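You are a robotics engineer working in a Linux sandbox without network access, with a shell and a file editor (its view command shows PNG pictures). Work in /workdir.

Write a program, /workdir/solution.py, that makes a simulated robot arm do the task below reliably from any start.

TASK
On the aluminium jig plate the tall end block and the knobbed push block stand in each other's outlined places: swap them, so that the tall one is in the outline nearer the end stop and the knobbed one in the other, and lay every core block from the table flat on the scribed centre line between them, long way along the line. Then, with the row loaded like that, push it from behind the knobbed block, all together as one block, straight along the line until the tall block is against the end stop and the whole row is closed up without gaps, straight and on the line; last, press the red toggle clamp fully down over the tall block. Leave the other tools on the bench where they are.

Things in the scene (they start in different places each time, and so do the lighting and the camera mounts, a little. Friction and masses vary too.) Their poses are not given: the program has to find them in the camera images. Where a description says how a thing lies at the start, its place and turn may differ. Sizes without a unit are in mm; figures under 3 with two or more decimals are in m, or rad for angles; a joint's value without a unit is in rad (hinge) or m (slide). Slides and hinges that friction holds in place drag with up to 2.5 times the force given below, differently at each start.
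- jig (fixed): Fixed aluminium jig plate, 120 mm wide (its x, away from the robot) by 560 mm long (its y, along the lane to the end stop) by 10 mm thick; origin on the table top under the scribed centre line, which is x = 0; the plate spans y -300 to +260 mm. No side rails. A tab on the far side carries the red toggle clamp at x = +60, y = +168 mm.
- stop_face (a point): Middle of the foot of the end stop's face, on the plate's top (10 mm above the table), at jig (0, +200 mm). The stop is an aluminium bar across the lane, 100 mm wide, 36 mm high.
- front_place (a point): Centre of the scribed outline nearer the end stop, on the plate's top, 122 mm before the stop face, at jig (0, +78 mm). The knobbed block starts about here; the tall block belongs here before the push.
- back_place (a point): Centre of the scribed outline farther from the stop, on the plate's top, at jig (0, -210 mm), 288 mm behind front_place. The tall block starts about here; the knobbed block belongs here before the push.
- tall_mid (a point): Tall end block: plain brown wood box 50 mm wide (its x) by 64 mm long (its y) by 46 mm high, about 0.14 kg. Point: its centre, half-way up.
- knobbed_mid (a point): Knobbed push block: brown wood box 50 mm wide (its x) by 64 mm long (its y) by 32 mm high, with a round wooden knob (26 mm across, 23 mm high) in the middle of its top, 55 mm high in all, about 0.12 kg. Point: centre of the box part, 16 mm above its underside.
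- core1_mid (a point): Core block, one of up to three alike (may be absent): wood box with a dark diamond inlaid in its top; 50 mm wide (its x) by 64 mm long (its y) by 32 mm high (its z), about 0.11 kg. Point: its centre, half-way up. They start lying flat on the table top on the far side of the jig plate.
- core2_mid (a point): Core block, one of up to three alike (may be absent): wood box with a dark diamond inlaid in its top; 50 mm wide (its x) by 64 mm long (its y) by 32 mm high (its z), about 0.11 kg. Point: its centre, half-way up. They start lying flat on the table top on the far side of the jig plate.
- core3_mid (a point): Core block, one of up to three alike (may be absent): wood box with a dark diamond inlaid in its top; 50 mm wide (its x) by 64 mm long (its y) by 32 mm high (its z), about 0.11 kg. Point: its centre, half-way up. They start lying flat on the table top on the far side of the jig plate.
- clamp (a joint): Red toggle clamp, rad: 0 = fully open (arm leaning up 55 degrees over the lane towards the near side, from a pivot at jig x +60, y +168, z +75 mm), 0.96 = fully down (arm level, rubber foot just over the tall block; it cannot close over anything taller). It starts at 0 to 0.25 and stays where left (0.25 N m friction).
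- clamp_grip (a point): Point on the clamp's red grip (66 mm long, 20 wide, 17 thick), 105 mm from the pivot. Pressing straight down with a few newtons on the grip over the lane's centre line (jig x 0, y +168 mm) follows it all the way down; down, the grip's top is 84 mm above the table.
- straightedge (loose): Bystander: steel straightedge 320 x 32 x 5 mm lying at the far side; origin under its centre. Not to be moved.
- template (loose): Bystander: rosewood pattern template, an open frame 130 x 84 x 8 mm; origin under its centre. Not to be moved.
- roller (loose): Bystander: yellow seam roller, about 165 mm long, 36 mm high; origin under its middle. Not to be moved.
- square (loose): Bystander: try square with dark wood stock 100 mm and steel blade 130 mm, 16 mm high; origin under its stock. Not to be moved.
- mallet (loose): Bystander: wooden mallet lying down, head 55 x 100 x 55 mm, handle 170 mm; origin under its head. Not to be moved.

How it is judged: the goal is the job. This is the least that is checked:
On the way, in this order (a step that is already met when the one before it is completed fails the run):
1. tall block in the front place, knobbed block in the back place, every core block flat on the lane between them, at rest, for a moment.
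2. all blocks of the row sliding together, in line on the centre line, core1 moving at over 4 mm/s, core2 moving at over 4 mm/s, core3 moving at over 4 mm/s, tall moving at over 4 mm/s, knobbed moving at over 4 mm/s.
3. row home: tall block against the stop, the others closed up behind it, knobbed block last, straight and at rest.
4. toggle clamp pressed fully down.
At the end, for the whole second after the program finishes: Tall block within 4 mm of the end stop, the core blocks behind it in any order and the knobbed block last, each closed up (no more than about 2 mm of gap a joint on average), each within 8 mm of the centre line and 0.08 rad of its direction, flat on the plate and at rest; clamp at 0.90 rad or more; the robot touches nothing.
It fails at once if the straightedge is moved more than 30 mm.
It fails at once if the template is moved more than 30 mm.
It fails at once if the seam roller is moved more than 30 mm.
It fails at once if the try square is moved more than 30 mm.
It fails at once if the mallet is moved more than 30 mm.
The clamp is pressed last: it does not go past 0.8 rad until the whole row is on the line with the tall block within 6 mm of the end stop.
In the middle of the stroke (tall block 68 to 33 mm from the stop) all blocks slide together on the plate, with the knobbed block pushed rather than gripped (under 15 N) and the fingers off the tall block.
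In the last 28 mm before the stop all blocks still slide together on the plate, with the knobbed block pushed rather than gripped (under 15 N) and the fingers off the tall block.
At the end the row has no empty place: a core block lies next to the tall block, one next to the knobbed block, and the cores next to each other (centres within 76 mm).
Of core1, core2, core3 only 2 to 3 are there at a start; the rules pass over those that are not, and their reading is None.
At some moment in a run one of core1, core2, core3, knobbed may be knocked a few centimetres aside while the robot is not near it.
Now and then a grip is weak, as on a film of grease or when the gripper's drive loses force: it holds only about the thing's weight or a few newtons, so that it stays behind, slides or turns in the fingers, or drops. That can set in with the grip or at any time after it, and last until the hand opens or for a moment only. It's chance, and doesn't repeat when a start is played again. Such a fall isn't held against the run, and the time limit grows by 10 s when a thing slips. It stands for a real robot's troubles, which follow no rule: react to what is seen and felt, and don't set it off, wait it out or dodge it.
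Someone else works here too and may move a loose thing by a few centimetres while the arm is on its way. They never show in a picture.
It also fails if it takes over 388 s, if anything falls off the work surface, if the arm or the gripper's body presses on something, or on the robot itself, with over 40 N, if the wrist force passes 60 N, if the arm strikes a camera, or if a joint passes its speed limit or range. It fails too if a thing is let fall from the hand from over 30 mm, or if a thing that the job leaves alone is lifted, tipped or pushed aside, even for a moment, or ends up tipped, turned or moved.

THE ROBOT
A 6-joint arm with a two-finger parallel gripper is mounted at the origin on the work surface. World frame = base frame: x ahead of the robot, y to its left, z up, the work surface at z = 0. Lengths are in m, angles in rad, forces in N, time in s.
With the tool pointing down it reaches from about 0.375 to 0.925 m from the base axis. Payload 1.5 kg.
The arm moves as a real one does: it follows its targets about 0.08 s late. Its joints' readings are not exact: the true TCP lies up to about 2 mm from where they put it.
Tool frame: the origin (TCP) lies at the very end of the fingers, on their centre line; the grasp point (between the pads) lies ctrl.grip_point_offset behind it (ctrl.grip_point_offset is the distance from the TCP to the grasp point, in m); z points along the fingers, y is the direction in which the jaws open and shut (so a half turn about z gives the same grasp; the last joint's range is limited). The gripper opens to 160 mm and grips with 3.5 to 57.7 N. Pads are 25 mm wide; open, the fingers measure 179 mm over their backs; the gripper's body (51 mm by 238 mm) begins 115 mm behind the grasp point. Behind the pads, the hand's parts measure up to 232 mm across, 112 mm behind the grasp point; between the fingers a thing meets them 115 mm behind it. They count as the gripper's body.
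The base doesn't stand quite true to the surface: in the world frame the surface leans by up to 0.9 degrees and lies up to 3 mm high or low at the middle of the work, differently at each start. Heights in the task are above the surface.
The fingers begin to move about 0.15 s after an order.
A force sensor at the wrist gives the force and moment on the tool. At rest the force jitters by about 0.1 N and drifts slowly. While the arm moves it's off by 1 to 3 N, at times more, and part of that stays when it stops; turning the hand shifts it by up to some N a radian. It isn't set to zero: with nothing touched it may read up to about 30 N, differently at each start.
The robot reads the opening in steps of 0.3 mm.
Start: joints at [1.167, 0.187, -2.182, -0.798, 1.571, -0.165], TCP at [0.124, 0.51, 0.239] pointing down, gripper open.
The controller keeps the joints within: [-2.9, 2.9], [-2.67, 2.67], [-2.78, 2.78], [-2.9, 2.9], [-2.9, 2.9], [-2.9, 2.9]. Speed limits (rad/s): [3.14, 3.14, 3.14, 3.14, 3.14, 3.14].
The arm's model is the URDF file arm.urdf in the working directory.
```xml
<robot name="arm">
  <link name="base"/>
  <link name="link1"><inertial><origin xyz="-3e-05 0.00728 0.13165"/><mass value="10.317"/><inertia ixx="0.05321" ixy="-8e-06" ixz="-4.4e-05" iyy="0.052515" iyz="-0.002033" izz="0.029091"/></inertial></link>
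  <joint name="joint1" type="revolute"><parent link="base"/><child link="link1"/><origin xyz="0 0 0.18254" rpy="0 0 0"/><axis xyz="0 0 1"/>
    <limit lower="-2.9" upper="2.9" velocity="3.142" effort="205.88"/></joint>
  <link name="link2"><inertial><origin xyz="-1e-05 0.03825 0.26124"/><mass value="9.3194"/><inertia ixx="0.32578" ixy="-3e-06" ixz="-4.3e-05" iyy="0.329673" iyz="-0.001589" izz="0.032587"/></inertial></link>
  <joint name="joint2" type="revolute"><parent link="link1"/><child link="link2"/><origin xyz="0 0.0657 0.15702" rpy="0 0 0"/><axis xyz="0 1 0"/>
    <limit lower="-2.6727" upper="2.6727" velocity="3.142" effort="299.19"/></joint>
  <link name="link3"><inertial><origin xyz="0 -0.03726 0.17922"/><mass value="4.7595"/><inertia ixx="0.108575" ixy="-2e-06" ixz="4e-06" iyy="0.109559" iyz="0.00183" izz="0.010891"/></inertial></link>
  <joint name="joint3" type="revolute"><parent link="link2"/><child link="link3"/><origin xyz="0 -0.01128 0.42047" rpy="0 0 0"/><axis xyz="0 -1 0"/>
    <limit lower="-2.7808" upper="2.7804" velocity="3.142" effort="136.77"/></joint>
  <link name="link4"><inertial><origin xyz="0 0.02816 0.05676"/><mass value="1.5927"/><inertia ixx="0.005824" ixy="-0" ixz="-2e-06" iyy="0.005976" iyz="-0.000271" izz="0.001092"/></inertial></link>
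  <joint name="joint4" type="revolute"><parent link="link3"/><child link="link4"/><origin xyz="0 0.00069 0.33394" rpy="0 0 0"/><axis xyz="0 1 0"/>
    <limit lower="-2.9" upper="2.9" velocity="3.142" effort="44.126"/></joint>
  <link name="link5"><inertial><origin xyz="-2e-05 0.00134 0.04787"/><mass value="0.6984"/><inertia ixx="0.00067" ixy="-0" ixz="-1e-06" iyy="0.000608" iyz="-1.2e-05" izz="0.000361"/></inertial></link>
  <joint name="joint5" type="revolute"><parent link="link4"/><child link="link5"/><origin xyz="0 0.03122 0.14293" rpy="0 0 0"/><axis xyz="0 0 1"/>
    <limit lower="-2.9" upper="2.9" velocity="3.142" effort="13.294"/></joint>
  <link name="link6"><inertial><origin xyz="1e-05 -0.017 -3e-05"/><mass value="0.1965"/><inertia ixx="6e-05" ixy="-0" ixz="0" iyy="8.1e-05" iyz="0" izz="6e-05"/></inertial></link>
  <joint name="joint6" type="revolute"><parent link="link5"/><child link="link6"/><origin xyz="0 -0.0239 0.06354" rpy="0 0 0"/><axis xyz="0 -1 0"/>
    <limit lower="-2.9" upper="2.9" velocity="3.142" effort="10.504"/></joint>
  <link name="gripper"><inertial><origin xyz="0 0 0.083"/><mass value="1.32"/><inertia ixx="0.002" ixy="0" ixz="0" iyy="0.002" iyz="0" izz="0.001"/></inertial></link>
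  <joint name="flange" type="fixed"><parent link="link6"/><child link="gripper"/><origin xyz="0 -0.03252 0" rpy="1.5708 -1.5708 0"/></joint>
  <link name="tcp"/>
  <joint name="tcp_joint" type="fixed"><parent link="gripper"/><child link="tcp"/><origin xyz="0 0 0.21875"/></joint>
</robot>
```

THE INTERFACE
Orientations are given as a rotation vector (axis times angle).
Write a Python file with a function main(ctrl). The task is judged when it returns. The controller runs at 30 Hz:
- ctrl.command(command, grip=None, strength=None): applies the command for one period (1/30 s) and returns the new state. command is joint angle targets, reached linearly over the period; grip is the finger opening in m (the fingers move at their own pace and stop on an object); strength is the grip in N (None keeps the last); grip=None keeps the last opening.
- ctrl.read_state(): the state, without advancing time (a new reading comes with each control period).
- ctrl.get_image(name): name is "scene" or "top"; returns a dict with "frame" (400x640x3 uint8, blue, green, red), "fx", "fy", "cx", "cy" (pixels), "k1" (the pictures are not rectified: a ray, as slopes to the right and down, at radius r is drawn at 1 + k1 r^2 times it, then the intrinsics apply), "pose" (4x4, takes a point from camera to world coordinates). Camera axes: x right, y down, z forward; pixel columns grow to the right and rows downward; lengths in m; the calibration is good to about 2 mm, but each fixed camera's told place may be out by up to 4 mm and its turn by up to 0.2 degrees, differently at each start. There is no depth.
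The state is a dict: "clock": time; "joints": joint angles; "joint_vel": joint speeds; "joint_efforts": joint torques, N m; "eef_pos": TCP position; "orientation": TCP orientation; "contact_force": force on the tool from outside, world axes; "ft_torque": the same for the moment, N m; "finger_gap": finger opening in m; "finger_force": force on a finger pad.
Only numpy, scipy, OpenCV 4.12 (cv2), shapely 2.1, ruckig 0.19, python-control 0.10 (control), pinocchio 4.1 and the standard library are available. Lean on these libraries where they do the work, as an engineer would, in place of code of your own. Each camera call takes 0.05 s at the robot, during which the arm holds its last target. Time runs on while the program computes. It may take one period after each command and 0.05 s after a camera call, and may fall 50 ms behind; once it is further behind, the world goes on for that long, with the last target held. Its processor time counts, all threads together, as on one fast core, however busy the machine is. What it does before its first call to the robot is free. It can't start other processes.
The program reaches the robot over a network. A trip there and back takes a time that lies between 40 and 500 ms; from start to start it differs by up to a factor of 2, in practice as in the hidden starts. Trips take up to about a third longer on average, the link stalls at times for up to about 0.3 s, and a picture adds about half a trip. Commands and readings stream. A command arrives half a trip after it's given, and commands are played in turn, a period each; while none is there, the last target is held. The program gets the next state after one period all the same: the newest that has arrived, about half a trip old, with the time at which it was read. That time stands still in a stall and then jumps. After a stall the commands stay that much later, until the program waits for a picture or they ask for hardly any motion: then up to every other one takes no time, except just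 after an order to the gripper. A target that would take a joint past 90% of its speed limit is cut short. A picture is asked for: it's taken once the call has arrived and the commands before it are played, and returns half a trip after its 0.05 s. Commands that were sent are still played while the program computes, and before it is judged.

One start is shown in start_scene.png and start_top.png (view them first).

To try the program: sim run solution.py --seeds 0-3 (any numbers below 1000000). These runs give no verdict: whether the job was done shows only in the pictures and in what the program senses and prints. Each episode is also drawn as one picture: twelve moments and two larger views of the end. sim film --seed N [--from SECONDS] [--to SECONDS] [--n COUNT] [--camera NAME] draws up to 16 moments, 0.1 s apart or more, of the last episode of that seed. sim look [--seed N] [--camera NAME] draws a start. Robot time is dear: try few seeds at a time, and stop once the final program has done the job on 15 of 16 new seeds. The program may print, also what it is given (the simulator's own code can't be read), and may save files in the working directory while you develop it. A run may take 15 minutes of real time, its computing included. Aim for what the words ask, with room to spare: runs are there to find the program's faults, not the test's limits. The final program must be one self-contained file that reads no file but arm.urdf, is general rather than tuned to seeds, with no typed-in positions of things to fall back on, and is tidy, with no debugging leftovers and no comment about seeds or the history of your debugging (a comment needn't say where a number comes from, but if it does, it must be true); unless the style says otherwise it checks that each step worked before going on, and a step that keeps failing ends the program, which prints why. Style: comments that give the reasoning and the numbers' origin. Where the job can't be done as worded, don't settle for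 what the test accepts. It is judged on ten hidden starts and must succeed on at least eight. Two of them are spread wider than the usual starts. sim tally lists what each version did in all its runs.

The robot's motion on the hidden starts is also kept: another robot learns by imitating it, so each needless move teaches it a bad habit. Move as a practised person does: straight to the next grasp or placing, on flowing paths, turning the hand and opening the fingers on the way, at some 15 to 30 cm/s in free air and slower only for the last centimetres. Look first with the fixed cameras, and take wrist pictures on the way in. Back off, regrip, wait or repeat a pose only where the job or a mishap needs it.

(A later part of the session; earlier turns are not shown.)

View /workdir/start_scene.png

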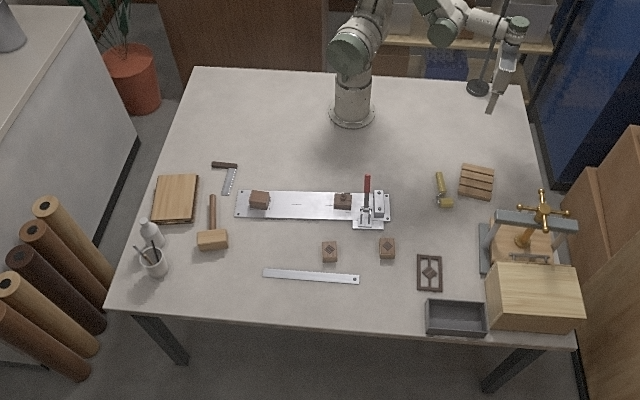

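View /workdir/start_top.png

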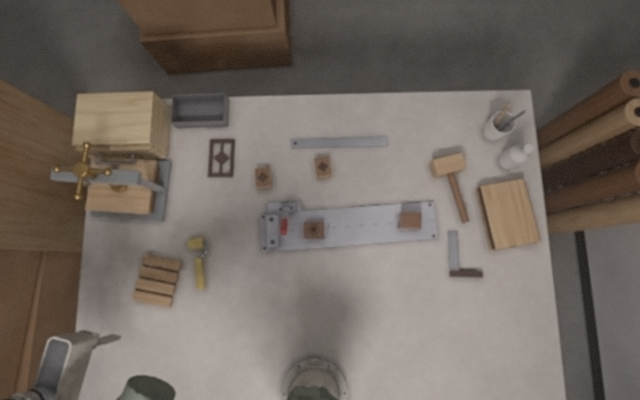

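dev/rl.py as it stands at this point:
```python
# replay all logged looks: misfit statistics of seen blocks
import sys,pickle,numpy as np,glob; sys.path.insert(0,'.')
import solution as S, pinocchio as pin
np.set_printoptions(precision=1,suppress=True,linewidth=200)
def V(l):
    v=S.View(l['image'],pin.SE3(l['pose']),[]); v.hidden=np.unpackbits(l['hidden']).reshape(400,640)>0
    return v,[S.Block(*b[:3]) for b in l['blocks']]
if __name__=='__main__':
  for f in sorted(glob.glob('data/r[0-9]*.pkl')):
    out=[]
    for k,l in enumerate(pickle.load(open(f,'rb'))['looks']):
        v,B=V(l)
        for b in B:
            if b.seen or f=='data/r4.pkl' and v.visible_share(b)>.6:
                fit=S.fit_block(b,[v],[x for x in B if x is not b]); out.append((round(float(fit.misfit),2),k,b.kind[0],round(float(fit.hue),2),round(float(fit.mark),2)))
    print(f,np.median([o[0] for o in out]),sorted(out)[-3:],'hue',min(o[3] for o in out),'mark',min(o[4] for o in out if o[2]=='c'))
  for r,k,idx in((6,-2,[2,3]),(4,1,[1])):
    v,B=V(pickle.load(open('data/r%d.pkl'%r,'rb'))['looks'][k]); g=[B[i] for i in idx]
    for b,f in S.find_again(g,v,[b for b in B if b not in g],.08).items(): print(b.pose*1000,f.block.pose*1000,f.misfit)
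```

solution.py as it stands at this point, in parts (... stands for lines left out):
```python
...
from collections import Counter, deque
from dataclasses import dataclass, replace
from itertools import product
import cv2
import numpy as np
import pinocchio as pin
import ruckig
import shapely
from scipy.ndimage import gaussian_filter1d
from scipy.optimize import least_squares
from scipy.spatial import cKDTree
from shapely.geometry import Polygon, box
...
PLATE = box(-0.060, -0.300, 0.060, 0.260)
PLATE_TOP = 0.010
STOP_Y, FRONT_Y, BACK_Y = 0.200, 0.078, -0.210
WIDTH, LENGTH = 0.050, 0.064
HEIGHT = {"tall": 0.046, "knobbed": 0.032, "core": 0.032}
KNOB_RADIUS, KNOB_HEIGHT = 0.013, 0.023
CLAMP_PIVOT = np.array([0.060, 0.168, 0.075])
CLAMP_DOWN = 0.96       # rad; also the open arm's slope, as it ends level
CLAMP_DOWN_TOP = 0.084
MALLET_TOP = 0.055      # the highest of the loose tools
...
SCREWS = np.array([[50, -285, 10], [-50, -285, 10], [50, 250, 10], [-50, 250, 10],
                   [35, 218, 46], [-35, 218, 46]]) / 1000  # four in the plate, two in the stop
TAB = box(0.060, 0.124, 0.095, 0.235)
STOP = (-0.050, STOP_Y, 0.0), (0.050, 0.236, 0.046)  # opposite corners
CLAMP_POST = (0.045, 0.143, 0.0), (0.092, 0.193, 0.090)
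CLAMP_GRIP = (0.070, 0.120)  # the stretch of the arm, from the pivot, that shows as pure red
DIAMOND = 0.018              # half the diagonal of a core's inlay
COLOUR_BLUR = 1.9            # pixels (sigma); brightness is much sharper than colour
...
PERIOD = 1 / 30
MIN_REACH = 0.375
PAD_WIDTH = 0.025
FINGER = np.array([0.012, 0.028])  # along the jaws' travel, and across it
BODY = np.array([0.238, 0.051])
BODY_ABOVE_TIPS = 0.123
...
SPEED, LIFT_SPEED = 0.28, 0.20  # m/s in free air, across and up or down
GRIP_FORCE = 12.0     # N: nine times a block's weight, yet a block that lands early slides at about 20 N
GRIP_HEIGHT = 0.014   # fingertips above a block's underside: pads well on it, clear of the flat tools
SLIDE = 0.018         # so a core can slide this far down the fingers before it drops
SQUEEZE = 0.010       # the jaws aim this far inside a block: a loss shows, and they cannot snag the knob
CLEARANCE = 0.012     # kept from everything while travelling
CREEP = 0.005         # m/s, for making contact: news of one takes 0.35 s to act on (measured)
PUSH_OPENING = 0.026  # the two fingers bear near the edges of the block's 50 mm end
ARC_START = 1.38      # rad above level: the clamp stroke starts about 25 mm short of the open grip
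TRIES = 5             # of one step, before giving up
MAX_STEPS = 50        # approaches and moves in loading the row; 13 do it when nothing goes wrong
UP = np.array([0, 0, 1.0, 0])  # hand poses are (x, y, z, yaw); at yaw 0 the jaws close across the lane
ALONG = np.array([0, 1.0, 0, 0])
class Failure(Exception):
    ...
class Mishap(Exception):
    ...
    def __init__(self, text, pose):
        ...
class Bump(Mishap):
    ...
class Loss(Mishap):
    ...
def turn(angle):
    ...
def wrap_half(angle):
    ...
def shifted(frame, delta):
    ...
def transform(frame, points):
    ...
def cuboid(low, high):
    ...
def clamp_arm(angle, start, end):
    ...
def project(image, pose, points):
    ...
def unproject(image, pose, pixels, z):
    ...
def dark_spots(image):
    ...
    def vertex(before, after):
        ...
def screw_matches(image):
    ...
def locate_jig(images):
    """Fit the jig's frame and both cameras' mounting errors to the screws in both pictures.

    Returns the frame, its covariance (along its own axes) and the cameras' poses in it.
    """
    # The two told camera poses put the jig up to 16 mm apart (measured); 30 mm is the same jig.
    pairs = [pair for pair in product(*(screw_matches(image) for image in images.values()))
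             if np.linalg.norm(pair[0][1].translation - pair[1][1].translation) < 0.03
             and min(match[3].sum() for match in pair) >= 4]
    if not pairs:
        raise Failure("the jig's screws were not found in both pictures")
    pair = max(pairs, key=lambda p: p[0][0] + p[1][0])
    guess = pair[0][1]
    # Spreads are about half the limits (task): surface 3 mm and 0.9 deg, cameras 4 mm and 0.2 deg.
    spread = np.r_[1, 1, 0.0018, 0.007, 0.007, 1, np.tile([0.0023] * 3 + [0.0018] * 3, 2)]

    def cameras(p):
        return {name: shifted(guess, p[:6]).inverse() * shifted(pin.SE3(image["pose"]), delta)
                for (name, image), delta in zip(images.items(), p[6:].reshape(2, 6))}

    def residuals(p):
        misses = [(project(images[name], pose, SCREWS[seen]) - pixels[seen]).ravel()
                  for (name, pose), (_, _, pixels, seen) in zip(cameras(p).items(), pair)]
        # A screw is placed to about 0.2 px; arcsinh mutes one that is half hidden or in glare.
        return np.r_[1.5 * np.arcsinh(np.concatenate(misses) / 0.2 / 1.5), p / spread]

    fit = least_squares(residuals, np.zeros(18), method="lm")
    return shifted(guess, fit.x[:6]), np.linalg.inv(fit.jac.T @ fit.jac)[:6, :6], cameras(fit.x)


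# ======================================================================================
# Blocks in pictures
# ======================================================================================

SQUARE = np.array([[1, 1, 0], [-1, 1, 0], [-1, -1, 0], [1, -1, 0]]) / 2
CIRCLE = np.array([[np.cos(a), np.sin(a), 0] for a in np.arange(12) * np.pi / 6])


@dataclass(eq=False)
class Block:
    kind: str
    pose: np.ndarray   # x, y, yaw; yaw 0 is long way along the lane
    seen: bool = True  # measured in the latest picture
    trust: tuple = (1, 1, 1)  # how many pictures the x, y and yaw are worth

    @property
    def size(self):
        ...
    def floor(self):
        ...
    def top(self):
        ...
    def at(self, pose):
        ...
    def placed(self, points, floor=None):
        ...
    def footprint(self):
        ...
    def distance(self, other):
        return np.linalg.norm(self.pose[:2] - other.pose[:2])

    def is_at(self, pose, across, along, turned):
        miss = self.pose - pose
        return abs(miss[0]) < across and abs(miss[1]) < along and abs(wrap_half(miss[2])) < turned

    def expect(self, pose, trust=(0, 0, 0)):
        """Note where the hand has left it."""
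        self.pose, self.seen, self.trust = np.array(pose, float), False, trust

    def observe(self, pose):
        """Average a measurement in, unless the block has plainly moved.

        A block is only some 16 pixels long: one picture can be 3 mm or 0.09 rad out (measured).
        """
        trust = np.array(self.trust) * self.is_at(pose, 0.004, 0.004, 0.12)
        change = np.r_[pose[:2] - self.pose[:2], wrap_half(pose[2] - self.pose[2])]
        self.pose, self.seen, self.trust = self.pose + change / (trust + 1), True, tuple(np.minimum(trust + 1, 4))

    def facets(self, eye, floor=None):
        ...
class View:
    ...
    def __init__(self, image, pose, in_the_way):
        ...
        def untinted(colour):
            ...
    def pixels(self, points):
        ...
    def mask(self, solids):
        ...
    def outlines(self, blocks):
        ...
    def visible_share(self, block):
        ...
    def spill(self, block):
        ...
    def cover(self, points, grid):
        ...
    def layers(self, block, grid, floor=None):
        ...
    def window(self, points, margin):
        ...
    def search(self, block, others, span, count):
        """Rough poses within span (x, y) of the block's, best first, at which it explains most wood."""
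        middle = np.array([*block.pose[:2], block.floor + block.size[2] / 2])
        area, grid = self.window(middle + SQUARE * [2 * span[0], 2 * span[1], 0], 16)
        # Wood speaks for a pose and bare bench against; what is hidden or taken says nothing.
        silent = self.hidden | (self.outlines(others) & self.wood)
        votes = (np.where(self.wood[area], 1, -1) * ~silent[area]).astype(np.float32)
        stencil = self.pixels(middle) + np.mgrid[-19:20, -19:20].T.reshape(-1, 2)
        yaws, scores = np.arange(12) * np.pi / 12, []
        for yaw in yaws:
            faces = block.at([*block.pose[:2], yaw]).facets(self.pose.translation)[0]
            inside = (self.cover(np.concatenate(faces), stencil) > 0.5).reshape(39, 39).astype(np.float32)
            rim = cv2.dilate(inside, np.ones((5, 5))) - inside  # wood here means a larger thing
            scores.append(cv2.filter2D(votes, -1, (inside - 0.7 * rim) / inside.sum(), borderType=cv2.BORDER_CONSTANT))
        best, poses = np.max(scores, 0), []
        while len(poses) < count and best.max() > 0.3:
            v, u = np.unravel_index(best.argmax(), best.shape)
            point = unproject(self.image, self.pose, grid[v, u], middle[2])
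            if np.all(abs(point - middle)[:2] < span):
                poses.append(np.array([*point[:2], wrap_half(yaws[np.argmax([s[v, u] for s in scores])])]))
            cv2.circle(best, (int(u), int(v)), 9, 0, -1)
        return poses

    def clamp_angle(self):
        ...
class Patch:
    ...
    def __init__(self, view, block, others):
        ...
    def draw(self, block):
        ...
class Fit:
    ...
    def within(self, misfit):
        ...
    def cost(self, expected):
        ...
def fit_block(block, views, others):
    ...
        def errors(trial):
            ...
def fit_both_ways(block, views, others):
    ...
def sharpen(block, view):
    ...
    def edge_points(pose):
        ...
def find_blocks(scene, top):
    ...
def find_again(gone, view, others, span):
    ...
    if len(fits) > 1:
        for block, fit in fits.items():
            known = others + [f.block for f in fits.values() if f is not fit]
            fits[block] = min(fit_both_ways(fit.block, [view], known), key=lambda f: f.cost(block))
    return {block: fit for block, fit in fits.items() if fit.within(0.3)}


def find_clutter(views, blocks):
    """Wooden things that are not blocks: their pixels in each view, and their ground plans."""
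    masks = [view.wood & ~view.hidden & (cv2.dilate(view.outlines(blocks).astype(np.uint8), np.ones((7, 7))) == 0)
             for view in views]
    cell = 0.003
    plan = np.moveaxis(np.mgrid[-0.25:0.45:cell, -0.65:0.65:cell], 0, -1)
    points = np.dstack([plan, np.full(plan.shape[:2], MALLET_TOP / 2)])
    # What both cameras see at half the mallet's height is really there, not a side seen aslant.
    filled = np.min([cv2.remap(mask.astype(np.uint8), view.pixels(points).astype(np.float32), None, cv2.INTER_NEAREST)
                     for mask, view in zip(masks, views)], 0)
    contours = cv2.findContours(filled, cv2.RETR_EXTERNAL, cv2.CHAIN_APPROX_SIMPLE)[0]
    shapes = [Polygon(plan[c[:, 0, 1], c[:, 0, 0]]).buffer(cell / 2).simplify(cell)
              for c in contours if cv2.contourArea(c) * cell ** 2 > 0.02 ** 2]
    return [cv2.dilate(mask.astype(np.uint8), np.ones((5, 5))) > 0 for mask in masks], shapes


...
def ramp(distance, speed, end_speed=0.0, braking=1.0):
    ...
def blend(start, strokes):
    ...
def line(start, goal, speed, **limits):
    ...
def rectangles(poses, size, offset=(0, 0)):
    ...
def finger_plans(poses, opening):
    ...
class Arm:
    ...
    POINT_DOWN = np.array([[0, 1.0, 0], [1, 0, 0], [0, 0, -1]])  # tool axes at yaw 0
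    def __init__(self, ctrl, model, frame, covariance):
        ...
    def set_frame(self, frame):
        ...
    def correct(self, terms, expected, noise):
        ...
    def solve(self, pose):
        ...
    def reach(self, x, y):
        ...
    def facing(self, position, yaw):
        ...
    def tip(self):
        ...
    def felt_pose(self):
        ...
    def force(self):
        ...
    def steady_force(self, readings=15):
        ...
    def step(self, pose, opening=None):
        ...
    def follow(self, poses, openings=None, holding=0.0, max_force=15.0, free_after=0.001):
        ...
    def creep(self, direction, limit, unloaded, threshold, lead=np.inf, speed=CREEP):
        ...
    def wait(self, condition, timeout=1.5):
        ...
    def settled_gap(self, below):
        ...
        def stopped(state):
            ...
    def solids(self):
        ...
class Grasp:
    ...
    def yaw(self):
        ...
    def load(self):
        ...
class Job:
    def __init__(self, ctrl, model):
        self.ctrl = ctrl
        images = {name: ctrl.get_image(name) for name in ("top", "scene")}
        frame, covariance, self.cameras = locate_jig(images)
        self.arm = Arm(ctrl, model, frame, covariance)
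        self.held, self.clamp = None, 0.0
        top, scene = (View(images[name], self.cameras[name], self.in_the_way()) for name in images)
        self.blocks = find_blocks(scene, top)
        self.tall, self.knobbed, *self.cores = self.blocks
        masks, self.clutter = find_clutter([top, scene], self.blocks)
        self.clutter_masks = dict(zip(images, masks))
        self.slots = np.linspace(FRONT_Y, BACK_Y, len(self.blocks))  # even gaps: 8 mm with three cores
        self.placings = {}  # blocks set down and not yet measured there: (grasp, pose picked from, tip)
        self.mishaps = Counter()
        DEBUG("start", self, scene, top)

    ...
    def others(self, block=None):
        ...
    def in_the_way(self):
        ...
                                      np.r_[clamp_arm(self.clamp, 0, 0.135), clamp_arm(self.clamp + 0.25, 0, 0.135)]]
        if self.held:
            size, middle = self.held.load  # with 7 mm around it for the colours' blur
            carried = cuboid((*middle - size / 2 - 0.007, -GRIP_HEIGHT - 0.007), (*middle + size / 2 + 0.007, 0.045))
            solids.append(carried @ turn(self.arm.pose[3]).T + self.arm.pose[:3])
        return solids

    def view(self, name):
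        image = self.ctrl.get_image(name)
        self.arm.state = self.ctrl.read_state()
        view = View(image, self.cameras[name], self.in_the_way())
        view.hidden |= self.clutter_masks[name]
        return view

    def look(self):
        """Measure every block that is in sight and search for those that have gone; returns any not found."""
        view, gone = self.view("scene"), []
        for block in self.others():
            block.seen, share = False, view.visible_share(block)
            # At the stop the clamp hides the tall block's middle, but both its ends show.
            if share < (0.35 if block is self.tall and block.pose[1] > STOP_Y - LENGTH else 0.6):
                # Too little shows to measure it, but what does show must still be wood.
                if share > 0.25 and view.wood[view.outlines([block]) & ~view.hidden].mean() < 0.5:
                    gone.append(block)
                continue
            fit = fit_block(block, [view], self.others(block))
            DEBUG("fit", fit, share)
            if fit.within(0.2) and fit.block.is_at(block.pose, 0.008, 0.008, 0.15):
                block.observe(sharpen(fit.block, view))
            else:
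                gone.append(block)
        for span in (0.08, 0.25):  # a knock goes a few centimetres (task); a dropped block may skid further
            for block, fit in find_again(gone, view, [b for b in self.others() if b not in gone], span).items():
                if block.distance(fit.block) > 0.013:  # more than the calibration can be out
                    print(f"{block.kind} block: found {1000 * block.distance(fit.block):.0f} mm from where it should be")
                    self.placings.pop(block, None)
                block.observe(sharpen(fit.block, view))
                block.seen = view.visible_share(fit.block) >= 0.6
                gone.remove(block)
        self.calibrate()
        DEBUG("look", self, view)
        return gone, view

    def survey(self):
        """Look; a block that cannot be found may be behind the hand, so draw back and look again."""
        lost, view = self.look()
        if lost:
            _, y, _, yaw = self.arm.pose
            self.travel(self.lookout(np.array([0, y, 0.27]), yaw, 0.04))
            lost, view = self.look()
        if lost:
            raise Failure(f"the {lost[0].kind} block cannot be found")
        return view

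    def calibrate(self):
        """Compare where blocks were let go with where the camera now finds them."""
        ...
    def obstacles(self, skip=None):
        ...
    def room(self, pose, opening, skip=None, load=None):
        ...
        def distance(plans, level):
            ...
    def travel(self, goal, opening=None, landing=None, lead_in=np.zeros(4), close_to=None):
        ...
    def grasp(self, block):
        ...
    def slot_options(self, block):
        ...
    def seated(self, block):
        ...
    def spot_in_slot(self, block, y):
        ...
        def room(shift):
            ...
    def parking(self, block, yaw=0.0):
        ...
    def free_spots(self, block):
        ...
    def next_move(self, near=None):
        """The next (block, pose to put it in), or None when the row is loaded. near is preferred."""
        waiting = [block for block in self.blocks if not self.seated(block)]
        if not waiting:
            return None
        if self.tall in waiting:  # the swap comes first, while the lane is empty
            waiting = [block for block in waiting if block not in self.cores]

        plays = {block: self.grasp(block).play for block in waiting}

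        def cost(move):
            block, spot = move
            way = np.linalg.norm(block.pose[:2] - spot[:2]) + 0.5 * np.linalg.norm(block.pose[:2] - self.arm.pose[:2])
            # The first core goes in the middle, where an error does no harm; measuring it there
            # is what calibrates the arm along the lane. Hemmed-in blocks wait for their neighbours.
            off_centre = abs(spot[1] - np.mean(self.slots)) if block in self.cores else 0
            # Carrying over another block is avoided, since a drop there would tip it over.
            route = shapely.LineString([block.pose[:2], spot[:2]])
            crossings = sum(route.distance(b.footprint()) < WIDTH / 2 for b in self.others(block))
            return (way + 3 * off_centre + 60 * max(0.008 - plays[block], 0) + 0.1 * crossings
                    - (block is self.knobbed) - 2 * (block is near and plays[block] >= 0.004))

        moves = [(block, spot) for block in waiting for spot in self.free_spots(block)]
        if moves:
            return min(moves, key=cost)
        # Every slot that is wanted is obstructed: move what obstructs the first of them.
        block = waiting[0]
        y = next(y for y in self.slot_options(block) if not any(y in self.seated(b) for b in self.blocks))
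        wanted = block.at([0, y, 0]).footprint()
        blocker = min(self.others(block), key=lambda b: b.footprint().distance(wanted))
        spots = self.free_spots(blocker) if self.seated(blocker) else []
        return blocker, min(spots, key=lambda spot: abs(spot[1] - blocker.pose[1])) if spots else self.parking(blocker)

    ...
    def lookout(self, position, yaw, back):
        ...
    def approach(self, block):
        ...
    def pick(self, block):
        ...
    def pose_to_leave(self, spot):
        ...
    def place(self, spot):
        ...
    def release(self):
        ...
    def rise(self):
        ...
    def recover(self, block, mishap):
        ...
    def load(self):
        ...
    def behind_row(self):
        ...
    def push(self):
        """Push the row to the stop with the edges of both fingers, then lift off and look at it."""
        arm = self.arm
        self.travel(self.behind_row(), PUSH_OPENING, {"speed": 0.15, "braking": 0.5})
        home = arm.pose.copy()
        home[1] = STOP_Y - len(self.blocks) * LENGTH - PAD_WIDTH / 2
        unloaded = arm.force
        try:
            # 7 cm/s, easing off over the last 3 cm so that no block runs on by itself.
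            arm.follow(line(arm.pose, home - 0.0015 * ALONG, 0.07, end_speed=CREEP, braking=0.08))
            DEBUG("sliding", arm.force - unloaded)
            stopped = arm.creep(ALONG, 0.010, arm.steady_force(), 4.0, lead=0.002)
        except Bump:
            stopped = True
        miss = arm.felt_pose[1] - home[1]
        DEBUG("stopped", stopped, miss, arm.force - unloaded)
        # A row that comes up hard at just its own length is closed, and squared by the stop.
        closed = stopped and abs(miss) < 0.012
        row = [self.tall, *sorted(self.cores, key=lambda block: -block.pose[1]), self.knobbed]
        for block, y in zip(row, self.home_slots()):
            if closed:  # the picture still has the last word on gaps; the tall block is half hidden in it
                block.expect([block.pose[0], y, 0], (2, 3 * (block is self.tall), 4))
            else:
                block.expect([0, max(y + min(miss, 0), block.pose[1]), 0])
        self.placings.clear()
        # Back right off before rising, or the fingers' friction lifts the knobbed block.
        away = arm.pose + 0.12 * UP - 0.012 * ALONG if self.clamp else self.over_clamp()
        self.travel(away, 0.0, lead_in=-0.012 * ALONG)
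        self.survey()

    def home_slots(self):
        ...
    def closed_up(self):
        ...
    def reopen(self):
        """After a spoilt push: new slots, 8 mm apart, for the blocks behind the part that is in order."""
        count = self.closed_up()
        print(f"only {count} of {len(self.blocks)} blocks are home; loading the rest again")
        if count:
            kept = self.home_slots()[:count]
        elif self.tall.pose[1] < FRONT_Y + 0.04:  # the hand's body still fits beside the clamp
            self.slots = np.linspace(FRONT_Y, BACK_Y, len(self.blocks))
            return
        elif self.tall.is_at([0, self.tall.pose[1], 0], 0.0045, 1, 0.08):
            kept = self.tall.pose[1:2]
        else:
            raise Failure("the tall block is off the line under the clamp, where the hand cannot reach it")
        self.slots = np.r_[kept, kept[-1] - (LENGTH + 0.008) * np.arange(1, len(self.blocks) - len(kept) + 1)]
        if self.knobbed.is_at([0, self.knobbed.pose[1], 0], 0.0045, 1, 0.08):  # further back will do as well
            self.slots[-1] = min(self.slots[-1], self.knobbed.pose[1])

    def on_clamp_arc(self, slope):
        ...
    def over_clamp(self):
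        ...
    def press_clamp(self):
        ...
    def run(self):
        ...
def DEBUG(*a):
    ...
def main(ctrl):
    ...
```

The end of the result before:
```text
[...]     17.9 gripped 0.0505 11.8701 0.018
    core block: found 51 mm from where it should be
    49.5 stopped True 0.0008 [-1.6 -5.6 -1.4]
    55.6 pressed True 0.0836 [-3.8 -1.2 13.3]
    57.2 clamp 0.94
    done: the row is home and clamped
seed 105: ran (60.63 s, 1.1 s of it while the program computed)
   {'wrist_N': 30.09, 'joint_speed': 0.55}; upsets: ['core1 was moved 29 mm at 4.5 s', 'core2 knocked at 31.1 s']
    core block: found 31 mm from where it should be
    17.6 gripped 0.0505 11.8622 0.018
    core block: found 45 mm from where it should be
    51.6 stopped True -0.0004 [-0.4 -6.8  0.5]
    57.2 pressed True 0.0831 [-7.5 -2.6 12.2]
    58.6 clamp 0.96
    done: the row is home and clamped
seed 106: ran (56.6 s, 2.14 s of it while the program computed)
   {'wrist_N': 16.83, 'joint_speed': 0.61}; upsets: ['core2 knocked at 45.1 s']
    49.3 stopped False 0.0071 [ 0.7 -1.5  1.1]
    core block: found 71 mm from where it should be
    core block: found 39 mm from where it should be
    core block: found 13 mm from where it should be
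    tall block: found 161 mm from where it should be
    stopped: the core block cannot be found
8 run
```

```bash
cd /workdir; wc -l solution.py; sed 's/np.float64//g' run.log | sed -n '/^seed 106/,/stopped: /p' | tail -18 | cut -c1-900; python dev/pl.py 106
```

View /workdir/pics/b.png

```text
1364 solution.py
       relocate 3 [('c[ 59.3  20.1 350.7]?', (0.23), (1.05), (0.57)), ('c[   51.8    23.7 -1401.1]?', (0.21), (1.19), (0.57)), ('c[   6.9   14.6 -411.4]?', (0.2), (0.09), (0.58)), ('c[ 13.5  17.6 701.6]?', (0.21), (0.24), (0.58)), ('c[    8.3    91.2 -1513. ]?', (0.3), (0.28), (0.59)), ('c[ 2.4 89.  62. ]?', (0.17), (0.17), (0.59)), ('c[ 9.4 55.8 -4.5]?', (0.28), (0.82), (0.58)), ('c[ 12.8  48.4 891.6]?', (0.27), (0.6), (0.58)), ('c[    8.3    91.2 -1513. ]?', (0.3), (0.28), (0.59)), ('c[ 2.4 89.  62. ]?', (0.17), (0.17), (0.59)), ('c[ 59.3  20.1 350.7]?', (0.23), (1.05), (0.57)), ('c[   51.8    23.7 -1401.1]?', (0.21), (1.19), (0.57))]
       relocate 3 [('c[ 56.2  22.  335.9]?', (0.22), (0.97), (0.57)), ('c[   49.8    23.8 -1381.2]?', (0.18), (1.14), (0.57)), ('c[   6.     9.1 -234.2]?', (0.2), (0.27), (0.58)), ('c[ 13.4  15.1 822.1]?', (0.2), (0.22), (0.58)), ('c[ 56.2  22.  335.9]?', (0.22), (0.97), (0.57)), ('c[   49.8    23.8 -1381.2]?', (0.18), (1.14), (0.57)), ('c[   6.     9.1 -234.2]?', (0.2), (0.27), (0.58)), ('c[ 13.4  15.1 822.1]?', (0.2), (0.22), (0.58))]
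       relocate 3 [('c[ 55.6  22.6 178.9]?', (0.1), (0.45), (0.57)), ('c[   55.3    21.3 -1202. ]?', (0.16), (0.57), (0.57)), ('c[  -0.7  -57.4 -103.3]?', (0.11), (-0.04), (0.58)), ('c[   8.5  -43.  1356.6]?', (0.2), (-0.28), (0.58))]
    core block: found 71 mm from where it should be
       relocate 2 [('c[   6.1   91.1 1395.7]?', (0.27), (0.25), (0.59)), ('c[  -1.1   89.7 -172. ]?', (0.17), (0.03), (0.59)), ('c[  -1.8    3.  -360.9]?', (0.22), (0.09), (0.58)), ('c[ -2.7   6.1 723.7]?', (0.28), (-0.19), (0.58)), ('c[   6.1   91.1 1395.7]?', (0.27), (0.25), (0.59)), ('c[  -1.1   89.7 -172. ]?', (0.17), (0.03), (0.59)), ('c[  -1.8    3.  -360.9]?', (0.22), (0.09), (0.58)), ('c[ -2.7   6.1 723.7]?', (0.28), (-0.19), (0.58))]
       relocate 2 [('c[  -2.1    1.1 -325.3]?', (0.21), (0.16), (0.58)), ('c[ -4.7   2.9 786.2]?', (0.29), (-0.18), (0.58)), ('c[  -0.7   13.4 -425.5]?', (0.22), (-0.27), (0.59)), ('c[ -1.6  14.3 727.2]?', (0.27), (-0.54), (0.59))]
    core block: found 39 mm from where it should be
    52.8 look 10 t[  0. 168.   0.]? k[  0.9 -79.4 -10. ] c[ 53.5  22.  123.5] c[  0. 104.   0.]? c[  -2.5    3.5 -316.7]  0.10/1.0 0.17/1.0 0.07/1.0 0.17/1.0
       relocate 3 [('t[   5.5   96.  -262.8]?', (0.23), (0.34), (0.59)), ('t[  8.9  95.  807. ]?', (0.33), (0.14), (0.59)), ('t[   4.1   97.7 -249.4]?', (0.21), (0.21), (0.59)), ('t[  4.7  97.5 729. ]?', (0.29), (-0.04), (0.59)), ('c[   5.9   95.9 1328.4]?', (0.3), (0.29), (0.59)), ('c[  -0.7   94.9 -194.1]?', (0.21), (0.07), (0.59)), ('c[ 4.  91.5 47.9]?', (0.16), (0.23), (0.59)), ('c[    9.6    92.5 -1431.8]?', (0.33), (0.35), (0.59)), ('c[ 4.9 91.1 51.5]?', (0.15), (0.23), (0.59)), ('c[    9.7    91.9 -1518.8]?', (0.33), (0.36), (0.59)), ('c[   0.3   15.4 -459.4]?', (0.2), (-0.34), (0.59)), ('c[ -1.   15.  664.3]?', (0.23), (-0.45), (0.59))]
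       relocate 3 [('t[ -0.5 114.9  -6.1]?', (0.11), (-0.04), (0.6)), ('t[   11.    119.8 -1402.9]?', (0.22), (0.15), (0.6)), ('c[  -0.3    6.3 -240.4]?', (0.15), (0.05), (0.58)), ('c[ -2.3   8.1 767.2]?', (0.23), (-0.31), (0.58)), ('c[   0.2   11.2 -287. ]?', (0.15), (-0.09), (0.58)), ('c[  -0.    12.8 -298.3]?', (0.15), (-0.13), (0.59))]
    core block: found 13 mm from where it should be
       relocate 2 [('t[   9.     6.8 -245.9]?', (0.14), (-0.05), (0.58)), ('t[  8.3   5.9 914.4]?', (0.2), (-1.47), (0.58)), ('t[   9.    10.  -290.8]?', (0.15), (-0.11), (0.59)), ('t[  8.4  10.5 825.7]?', (0.21), (-1.41), (0.59)), ('c[  -0.3    6.4 -242.1]?', (0.15), (0.04), (0.58)), ('c[ -2.3   8.1 767.8]?', (0.23), (-0.31), (0.58)), ('c[   0.1   11.5 -298.5]?', (0.15), (-0.11), (0.58)), ('c[   2.5   23.4 -936.5]?', (0.17), (-0.5), (0.59))]
       relocate 2 [('c[    0.3   118.9 -1477. ]?', (0.12), (0.83), (0.6)), ('c[ -6.3 113.1 -15.8]?', (0.09), (1.29), (0.6))]
    tall block: found 161 mm from where it should be
    54.6 look 11 t[   7.9    6.2 -249. ] k[  -0.4  -74.5 -107.6] c[ 54.6  21.5 105.6] c[ 4.3 91.8 43.7] c[  -2.5    3.5 -316.7]?  1.20/0.4 0.11/1.0 0.14/1.0 0.19/1.0 0.19/1.0
    stopped: the core block cannot be found
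seed 106 drawn, picture: /workdir/pics/film_142_106.png
8 run
```

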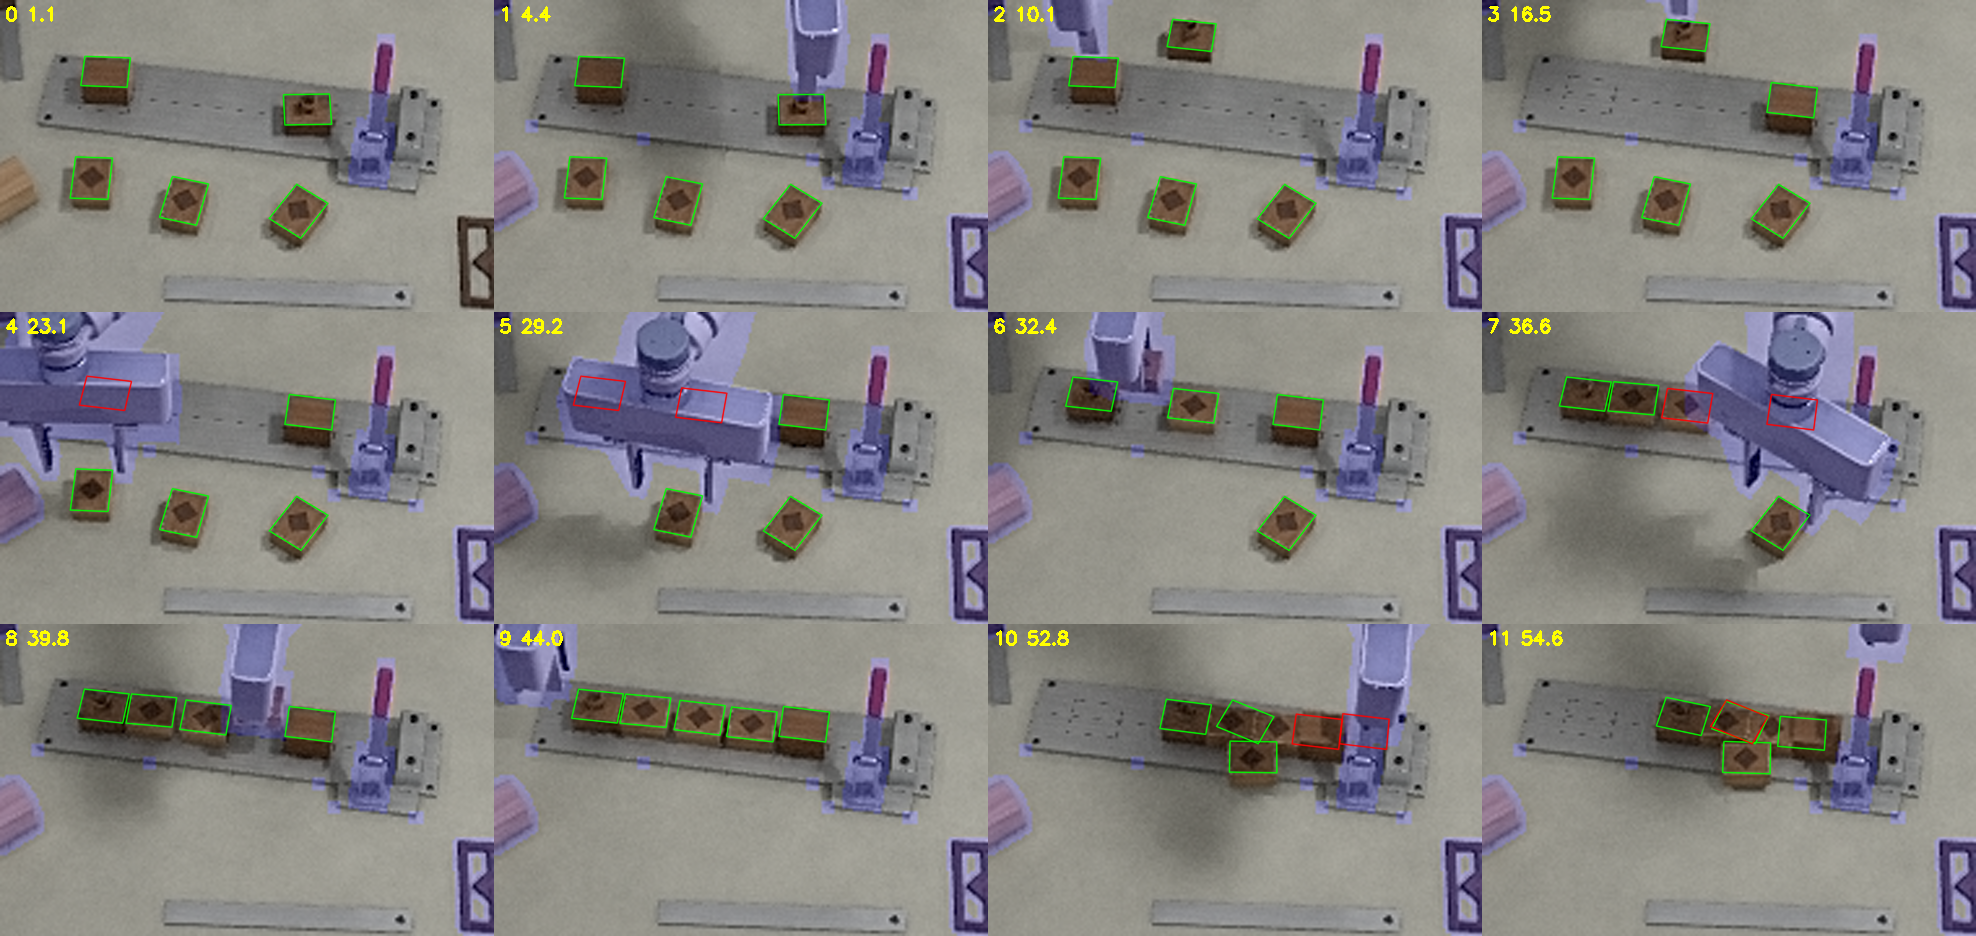

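```bash
cd /workdir; python - <<'E'
exec(open('dev/ed.py').read())
rep('''        best, poses = np.max(scores, 0), []
''','''        best, poses = np.max(scores, 0), []
        if block.kind == "core":  # in an unbroken row only the inlay, a dip in the colour, shows where it is
            around = cv2.morphologyEx(self.colour[area], cv2.MORPH_CLOSE, np.ones((11, 11)))
            dip = self.wood[area] * (around - self.colour[area]) / np.maximum(around, 5)
            du, dv = np.round(self.pixels(middle) - self.pixels(middle + [0, 0, block.size[2] / 2])).astype(int)
            best += 0.7 * np.roll(np.minimum(dip, 0.3), (dv, du), (0, 1))
''')
between("        # A row that comes up hard","        self.placings.clear()",'''        row = [self.tall, *sorted(self.cores, key=lambda block: -block.pose[1]), self.knobbed]
        if stopped and abs(miss) < 0.012:
            # A row that comes up hard at its own length is closed, and squared by the stop. The
            # picture still has the last word on gaps, but the tall block is half hidden in it.
            for block, y in zip(row, self.home_slots()):
                block.expect([block.pose[0], y, 0], (2, 3 * (block is self.tall), 4))
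        else:
            if not stopped:  # a core must have left the row; they are alike, so say the first
                row.pop(1).expect([0, np.mean(self.slots), 0], missing=True)
            for count, block in enumerate(row[::-1]):
                block.expect([0, max(self.home_slots()[-1] + miss + count * LENGTH, block.pose[1]), 0])
''')
rep("arm.creep(ALONG, 0.010,","arm.creep(ALONG, 0.009,")
rep('''    def expect(self, pose, trust=(0, 0, 0)):
        """Note where the hand has left it."""
        self.pose, self.seen, self.trust = np.array(pose, float), False, trust
''','''    def expect(self, pose, trust=(0, 0, 0), missing=False):
        """Note where the hand has left it."""
        self.pose, self.seen, self.trust, self.missing = np.array(pose, float), False, trust, missing
''')
rep("    trust: tuple = (1, 1, 1)  # how many pictures the x, y and yaw are worth\n","    trust: tuple = (1, 1, 1)  # how many pictures the x, y and yaw are worth\n    missing: bool = False     # known not to be at pose, which is only where to start searching\n")
rep("        self.pose, self.seen, self.trust = self.pose + change / (trust + 1), True, tuple(np.minimum(trust + 1, 4))\n","        self.pose, self.trust = self.pose + change / (trust + 1), tuple(np.minimum(trust + 1, 4))\n        self.seen, self.missing = True, False\n")
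between("    def look(self):","    def survey(self)",'''    def look(self):
        view = self.view()
        for block, distance in track(self.others(), view):
            print(f"{block.kind} block: found {1000 * distance:.0f} mm from where it should be")
            self.placings.pop(block, None)
        self.calibrate()
        DEBUG("look", self, view)
        return view

''')
between("    def view(self, name)","    def look(self)",'''    def view(self):
        """From here on only the scene camera is used: the arm stands in the top camera's way."""
        image = self.ctrl.get_image("scene")
        self.arm.state = self.ctrl.read_state()
        view = View(image, self.cameras["scene"], self.in_the_way())
        view.hidden |= self.clutter_mask
        return view

''')
between("        masks, self.clutter = find_clutter","        self.slots =","        (_, self.clutter_mask), self.clutter = find_clutter([top, scene], self.blocks)\n")
between("        lost, view = self.look()\n        if lost:\n            _","        return view\n\n    def calibrate",'''        view = self.look()
        if any(block.missing for block in self.blocks):
            self.travel(self.lookout(np.array([0, self.arm.pose[1], 0.27]), self.arm.pose[3], 0.04))
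            view = self.look()
        for block in self.blocks:
            if block.missing:
                raise Failure(f"the {block.kind} block cannot be found lying flat")
''')
rep("def find_clutter(",'''def track(blocks, view):
    """Measure the blocks in sight and search for those that have gone; returns (block, distance) for moved ones."""
    for block in [block for block in blocks if not block.missing]:
        block.seen, share = False, view.visible_share(block)
        # At the stop the clamp hides the tall block's middle, but both its ends show.
        if share < (0.35 if block.kind == "tall" and block.pose[1] > STOP_Y - LENGTH else 0.6):
            # Too little shows to measure it, but what does show must still be wood.
            block.missing = share > 0.25 and view.wood[view.outlines([block]) & ~view.hidden].mean() < 0.5
            continue
        fit = fit_block(block, [view], [b for b in blocks if b is not block and not b.missing])
        DEBUG("fit", fit, share)
        if fit.within(0.2) and fit.block.is_at(block.pose, 0.008, 0.008, 0.15):
            block.observe(sharpen(fit.block, view))
        else:
            block.missing = True
    moved = []
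    for span in (0.08, 0.25):  # a knock goes a few centimetres (task); a dropped block may skid further
        gone, others = [b for b in blocks if b.missing], [b for b in blocks if not b.missing]
        for block, fit in find_again(gone, view, others, span).items():
            if block.distance(fit.block) > 0.013:  # more than the calibration can be out
                moved.append((block, block.distance(fit.block)))
            block.observe(sharpen(fit.block, view))
            block.seen = view.visible_share(block) >= 0.6
    return moved


def find_clutter(''')
rep("spots = self.free_spots(blocker) if self.seated(blocker) else []","spots = self.free_spots(blocker)")
rep("FRONT_Y + 0.04:","FRONT_Y + 0.045:")
save()
E
python - <<'E'
import sys,pickle,numpy as np; sys.path.insert(0,'.'); sys.path.insert(0,'dev')
import solution as S
from rl import V
for k in (10,11):
  for mode in (0,1):
    v,B=V(pickle.load(open('data/r106.pkl','rb'))['looks'][k]); t,kn,*c=B
    kn.expect([0,-.081,0]); c[0].expect([0,-.017,0]); c[1].expect([0,.047,0]); t.expect([0,.111,0]); c[2].expect([0,-.066,0],missing=True)
    if mode: c[0].expect([0,-.04,0]);c[1].expect([0,.07,0])
    print([(b.kind,round(d,3)) for b,d in S.track(B,v)],[(b.kind,b.pose*1000,b.missing) for b in B])
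E
OMP_NUM_THREADS=1 python dev/t5.py | tail -2; grep -n "^def \|^class \|    def " solution.py | awk -F: '{printf "%s:%s; ",$1,$2}' | sed 's/(.[^;]*;/;/g'
```

```text
[('core', np.float64(0.104))] [('tall', array([  2.7, 110.8, -19.4]), False), ('knobbed', array([  1.3, -78.4,  24.9]), False), ('core', array([  -0.8,  -15.4, -116. ]), False), ('core', array([  3.1,  45.9, 277.2]), False), ('core', array([ 54. ,  21.7, 179.1]), False)]
[('core', np.float64(0.038)), ('core', np.float64(0.03))] [('tall', array([  3.2, 116.3, -84.1]), False), ('knobbed', array([  2.8, -77.4, -17.5]), False), ('core', array([  -3.4,  -12.7, -519.6]), False), ('core', array([  20.3,   34. , -351.3]), False), ('core', array([  0., -66.,   0.]), True)]
[('core', np.float64(0.104))] [('tall', array([  2.8, 112. , -40.8]), False), ('knobbed', array([  0.6, -78.8,  27.7]), False), ('core', array([  -1.5,  -15. , -134.8]), False), ('core', array([  8.2,  38.5, 643.3]), False), ('core', array([ 56.7,  19.6, 192.9]), False)]
[('core', np.float64(0.048))] [('tall', array([  2.9, 112.7, -59. ]), False), ('knobbed', array([  3. , -77.9,  -3.4]), False), ('core', array([  0., -40.,   0.]), True), ('core', array([  16.5,   27.1, -388.9]), False), ('core', array([  0., -66.,   0.]), True)]
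2223322223323222222233323323232222232323322322333222323232323233322323332322222332222333223222222323 241
[(414, -149, '66'), (423, 65, '36'), (425, -131, '52'), (432, 31, '13'), (433, -11, '60'), (434, -12, '10')] [(561, -132, '16'), (563, -27, '61'), (577, 52, '19')]
75:class Failure; 79:class Mishap; 82:    def __init__; 87:class Bump; 91:class Loss; 95:def turn; 100:def wrap_half; 105:def shifted; 110:def transform; 114:def cuboid; 118:def clamp_arm; 128:def project; 136:def unproject; 146:def dark_spots; 156:    def vertex; 163:def screw_matches; 186:def locate_jig; 202:    def cameras; 206:    def residuals; 225:class Block; 233:    def size; 237:    def floor; 243:    def top; 246:    def at; 249:    def placed; 252:    def footprint; 255:    def distance; 258:    def is_at; 262:    def expect; 266:    def observe; 276:    def facets; 293:class View; 300:    def __init__; 315:        def untinted; 324:    def pixels; 327:    def mask; 335:    def outlines; 338:    def visible_share; 342:    def spill; 348:    def cover; 361:    def layers; 369:    def window; 376:    def search; 404:    def clamp_angle; 413:class Patch; 416:    def __init__; 426:    def draw; 444:class Fit; 450:    def within; 454:    def cost; 460:def fit_block; 467:        def errors; 493:def fit_both_ways; 498:def sharpen; 503:    def edge_points; 527:def find_blocks; 556:def find_again; 579:def track; 605:def find_clutter; 625:def ramp; 638:def blend; 645:def line; 649:def rectangles; 658:def finger_plans; 662:class Arm; 667:    def __init__; 678:    def set_frame; 684:    def correct; 700:    def solve; 712:    def reach; 715:    def facing; 725:    def tip; 730:    def felt_pose; 734:    def force; 737:    def steady_force; 741:    def step; 749:    def follow; 779:    def creep; 795:    def wait; 802:    def settled_gap; 806:        def stopped; 814:    def solids; 835:class Grasp; 845:    def yaw; 849:    def load; 854:class Job; 855:    def __init__; 872:    def others; 875:    def in_the_way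; 884:    def view; 892:    def look; 901:    def survey; 912:    def calibrate; 925:    def obstacles; 934:    def room; 938:        def distance; 945:    def travel; 1014:    def grasp; 1032:    def slot_options; 1035:    def seated; 1040:    def spot_in_slot; 1042:        def room; 1049:    def parking; 1062:    def free_spots; 1066:    def next_move; 1076:        def cost; 1101:    def lookout; 1110:    def approach; 1122:    def pick; 1137:    def pose_to_leave; 1146:    def place; 1179:    def release; 1189:    def rise; 1194:    def recover; 1210:    def load; 1246:    def behind_row; 1254:    def push; 1287:    def home_slots; 1290:    def closed_up; 1298:    def reopen; 1315:    def on_clamp_arc; 1319:    def over_clamp; 1322:    def press_clamp; 1351:    def run; 1370:def DEBUG; 1374:def main;
```

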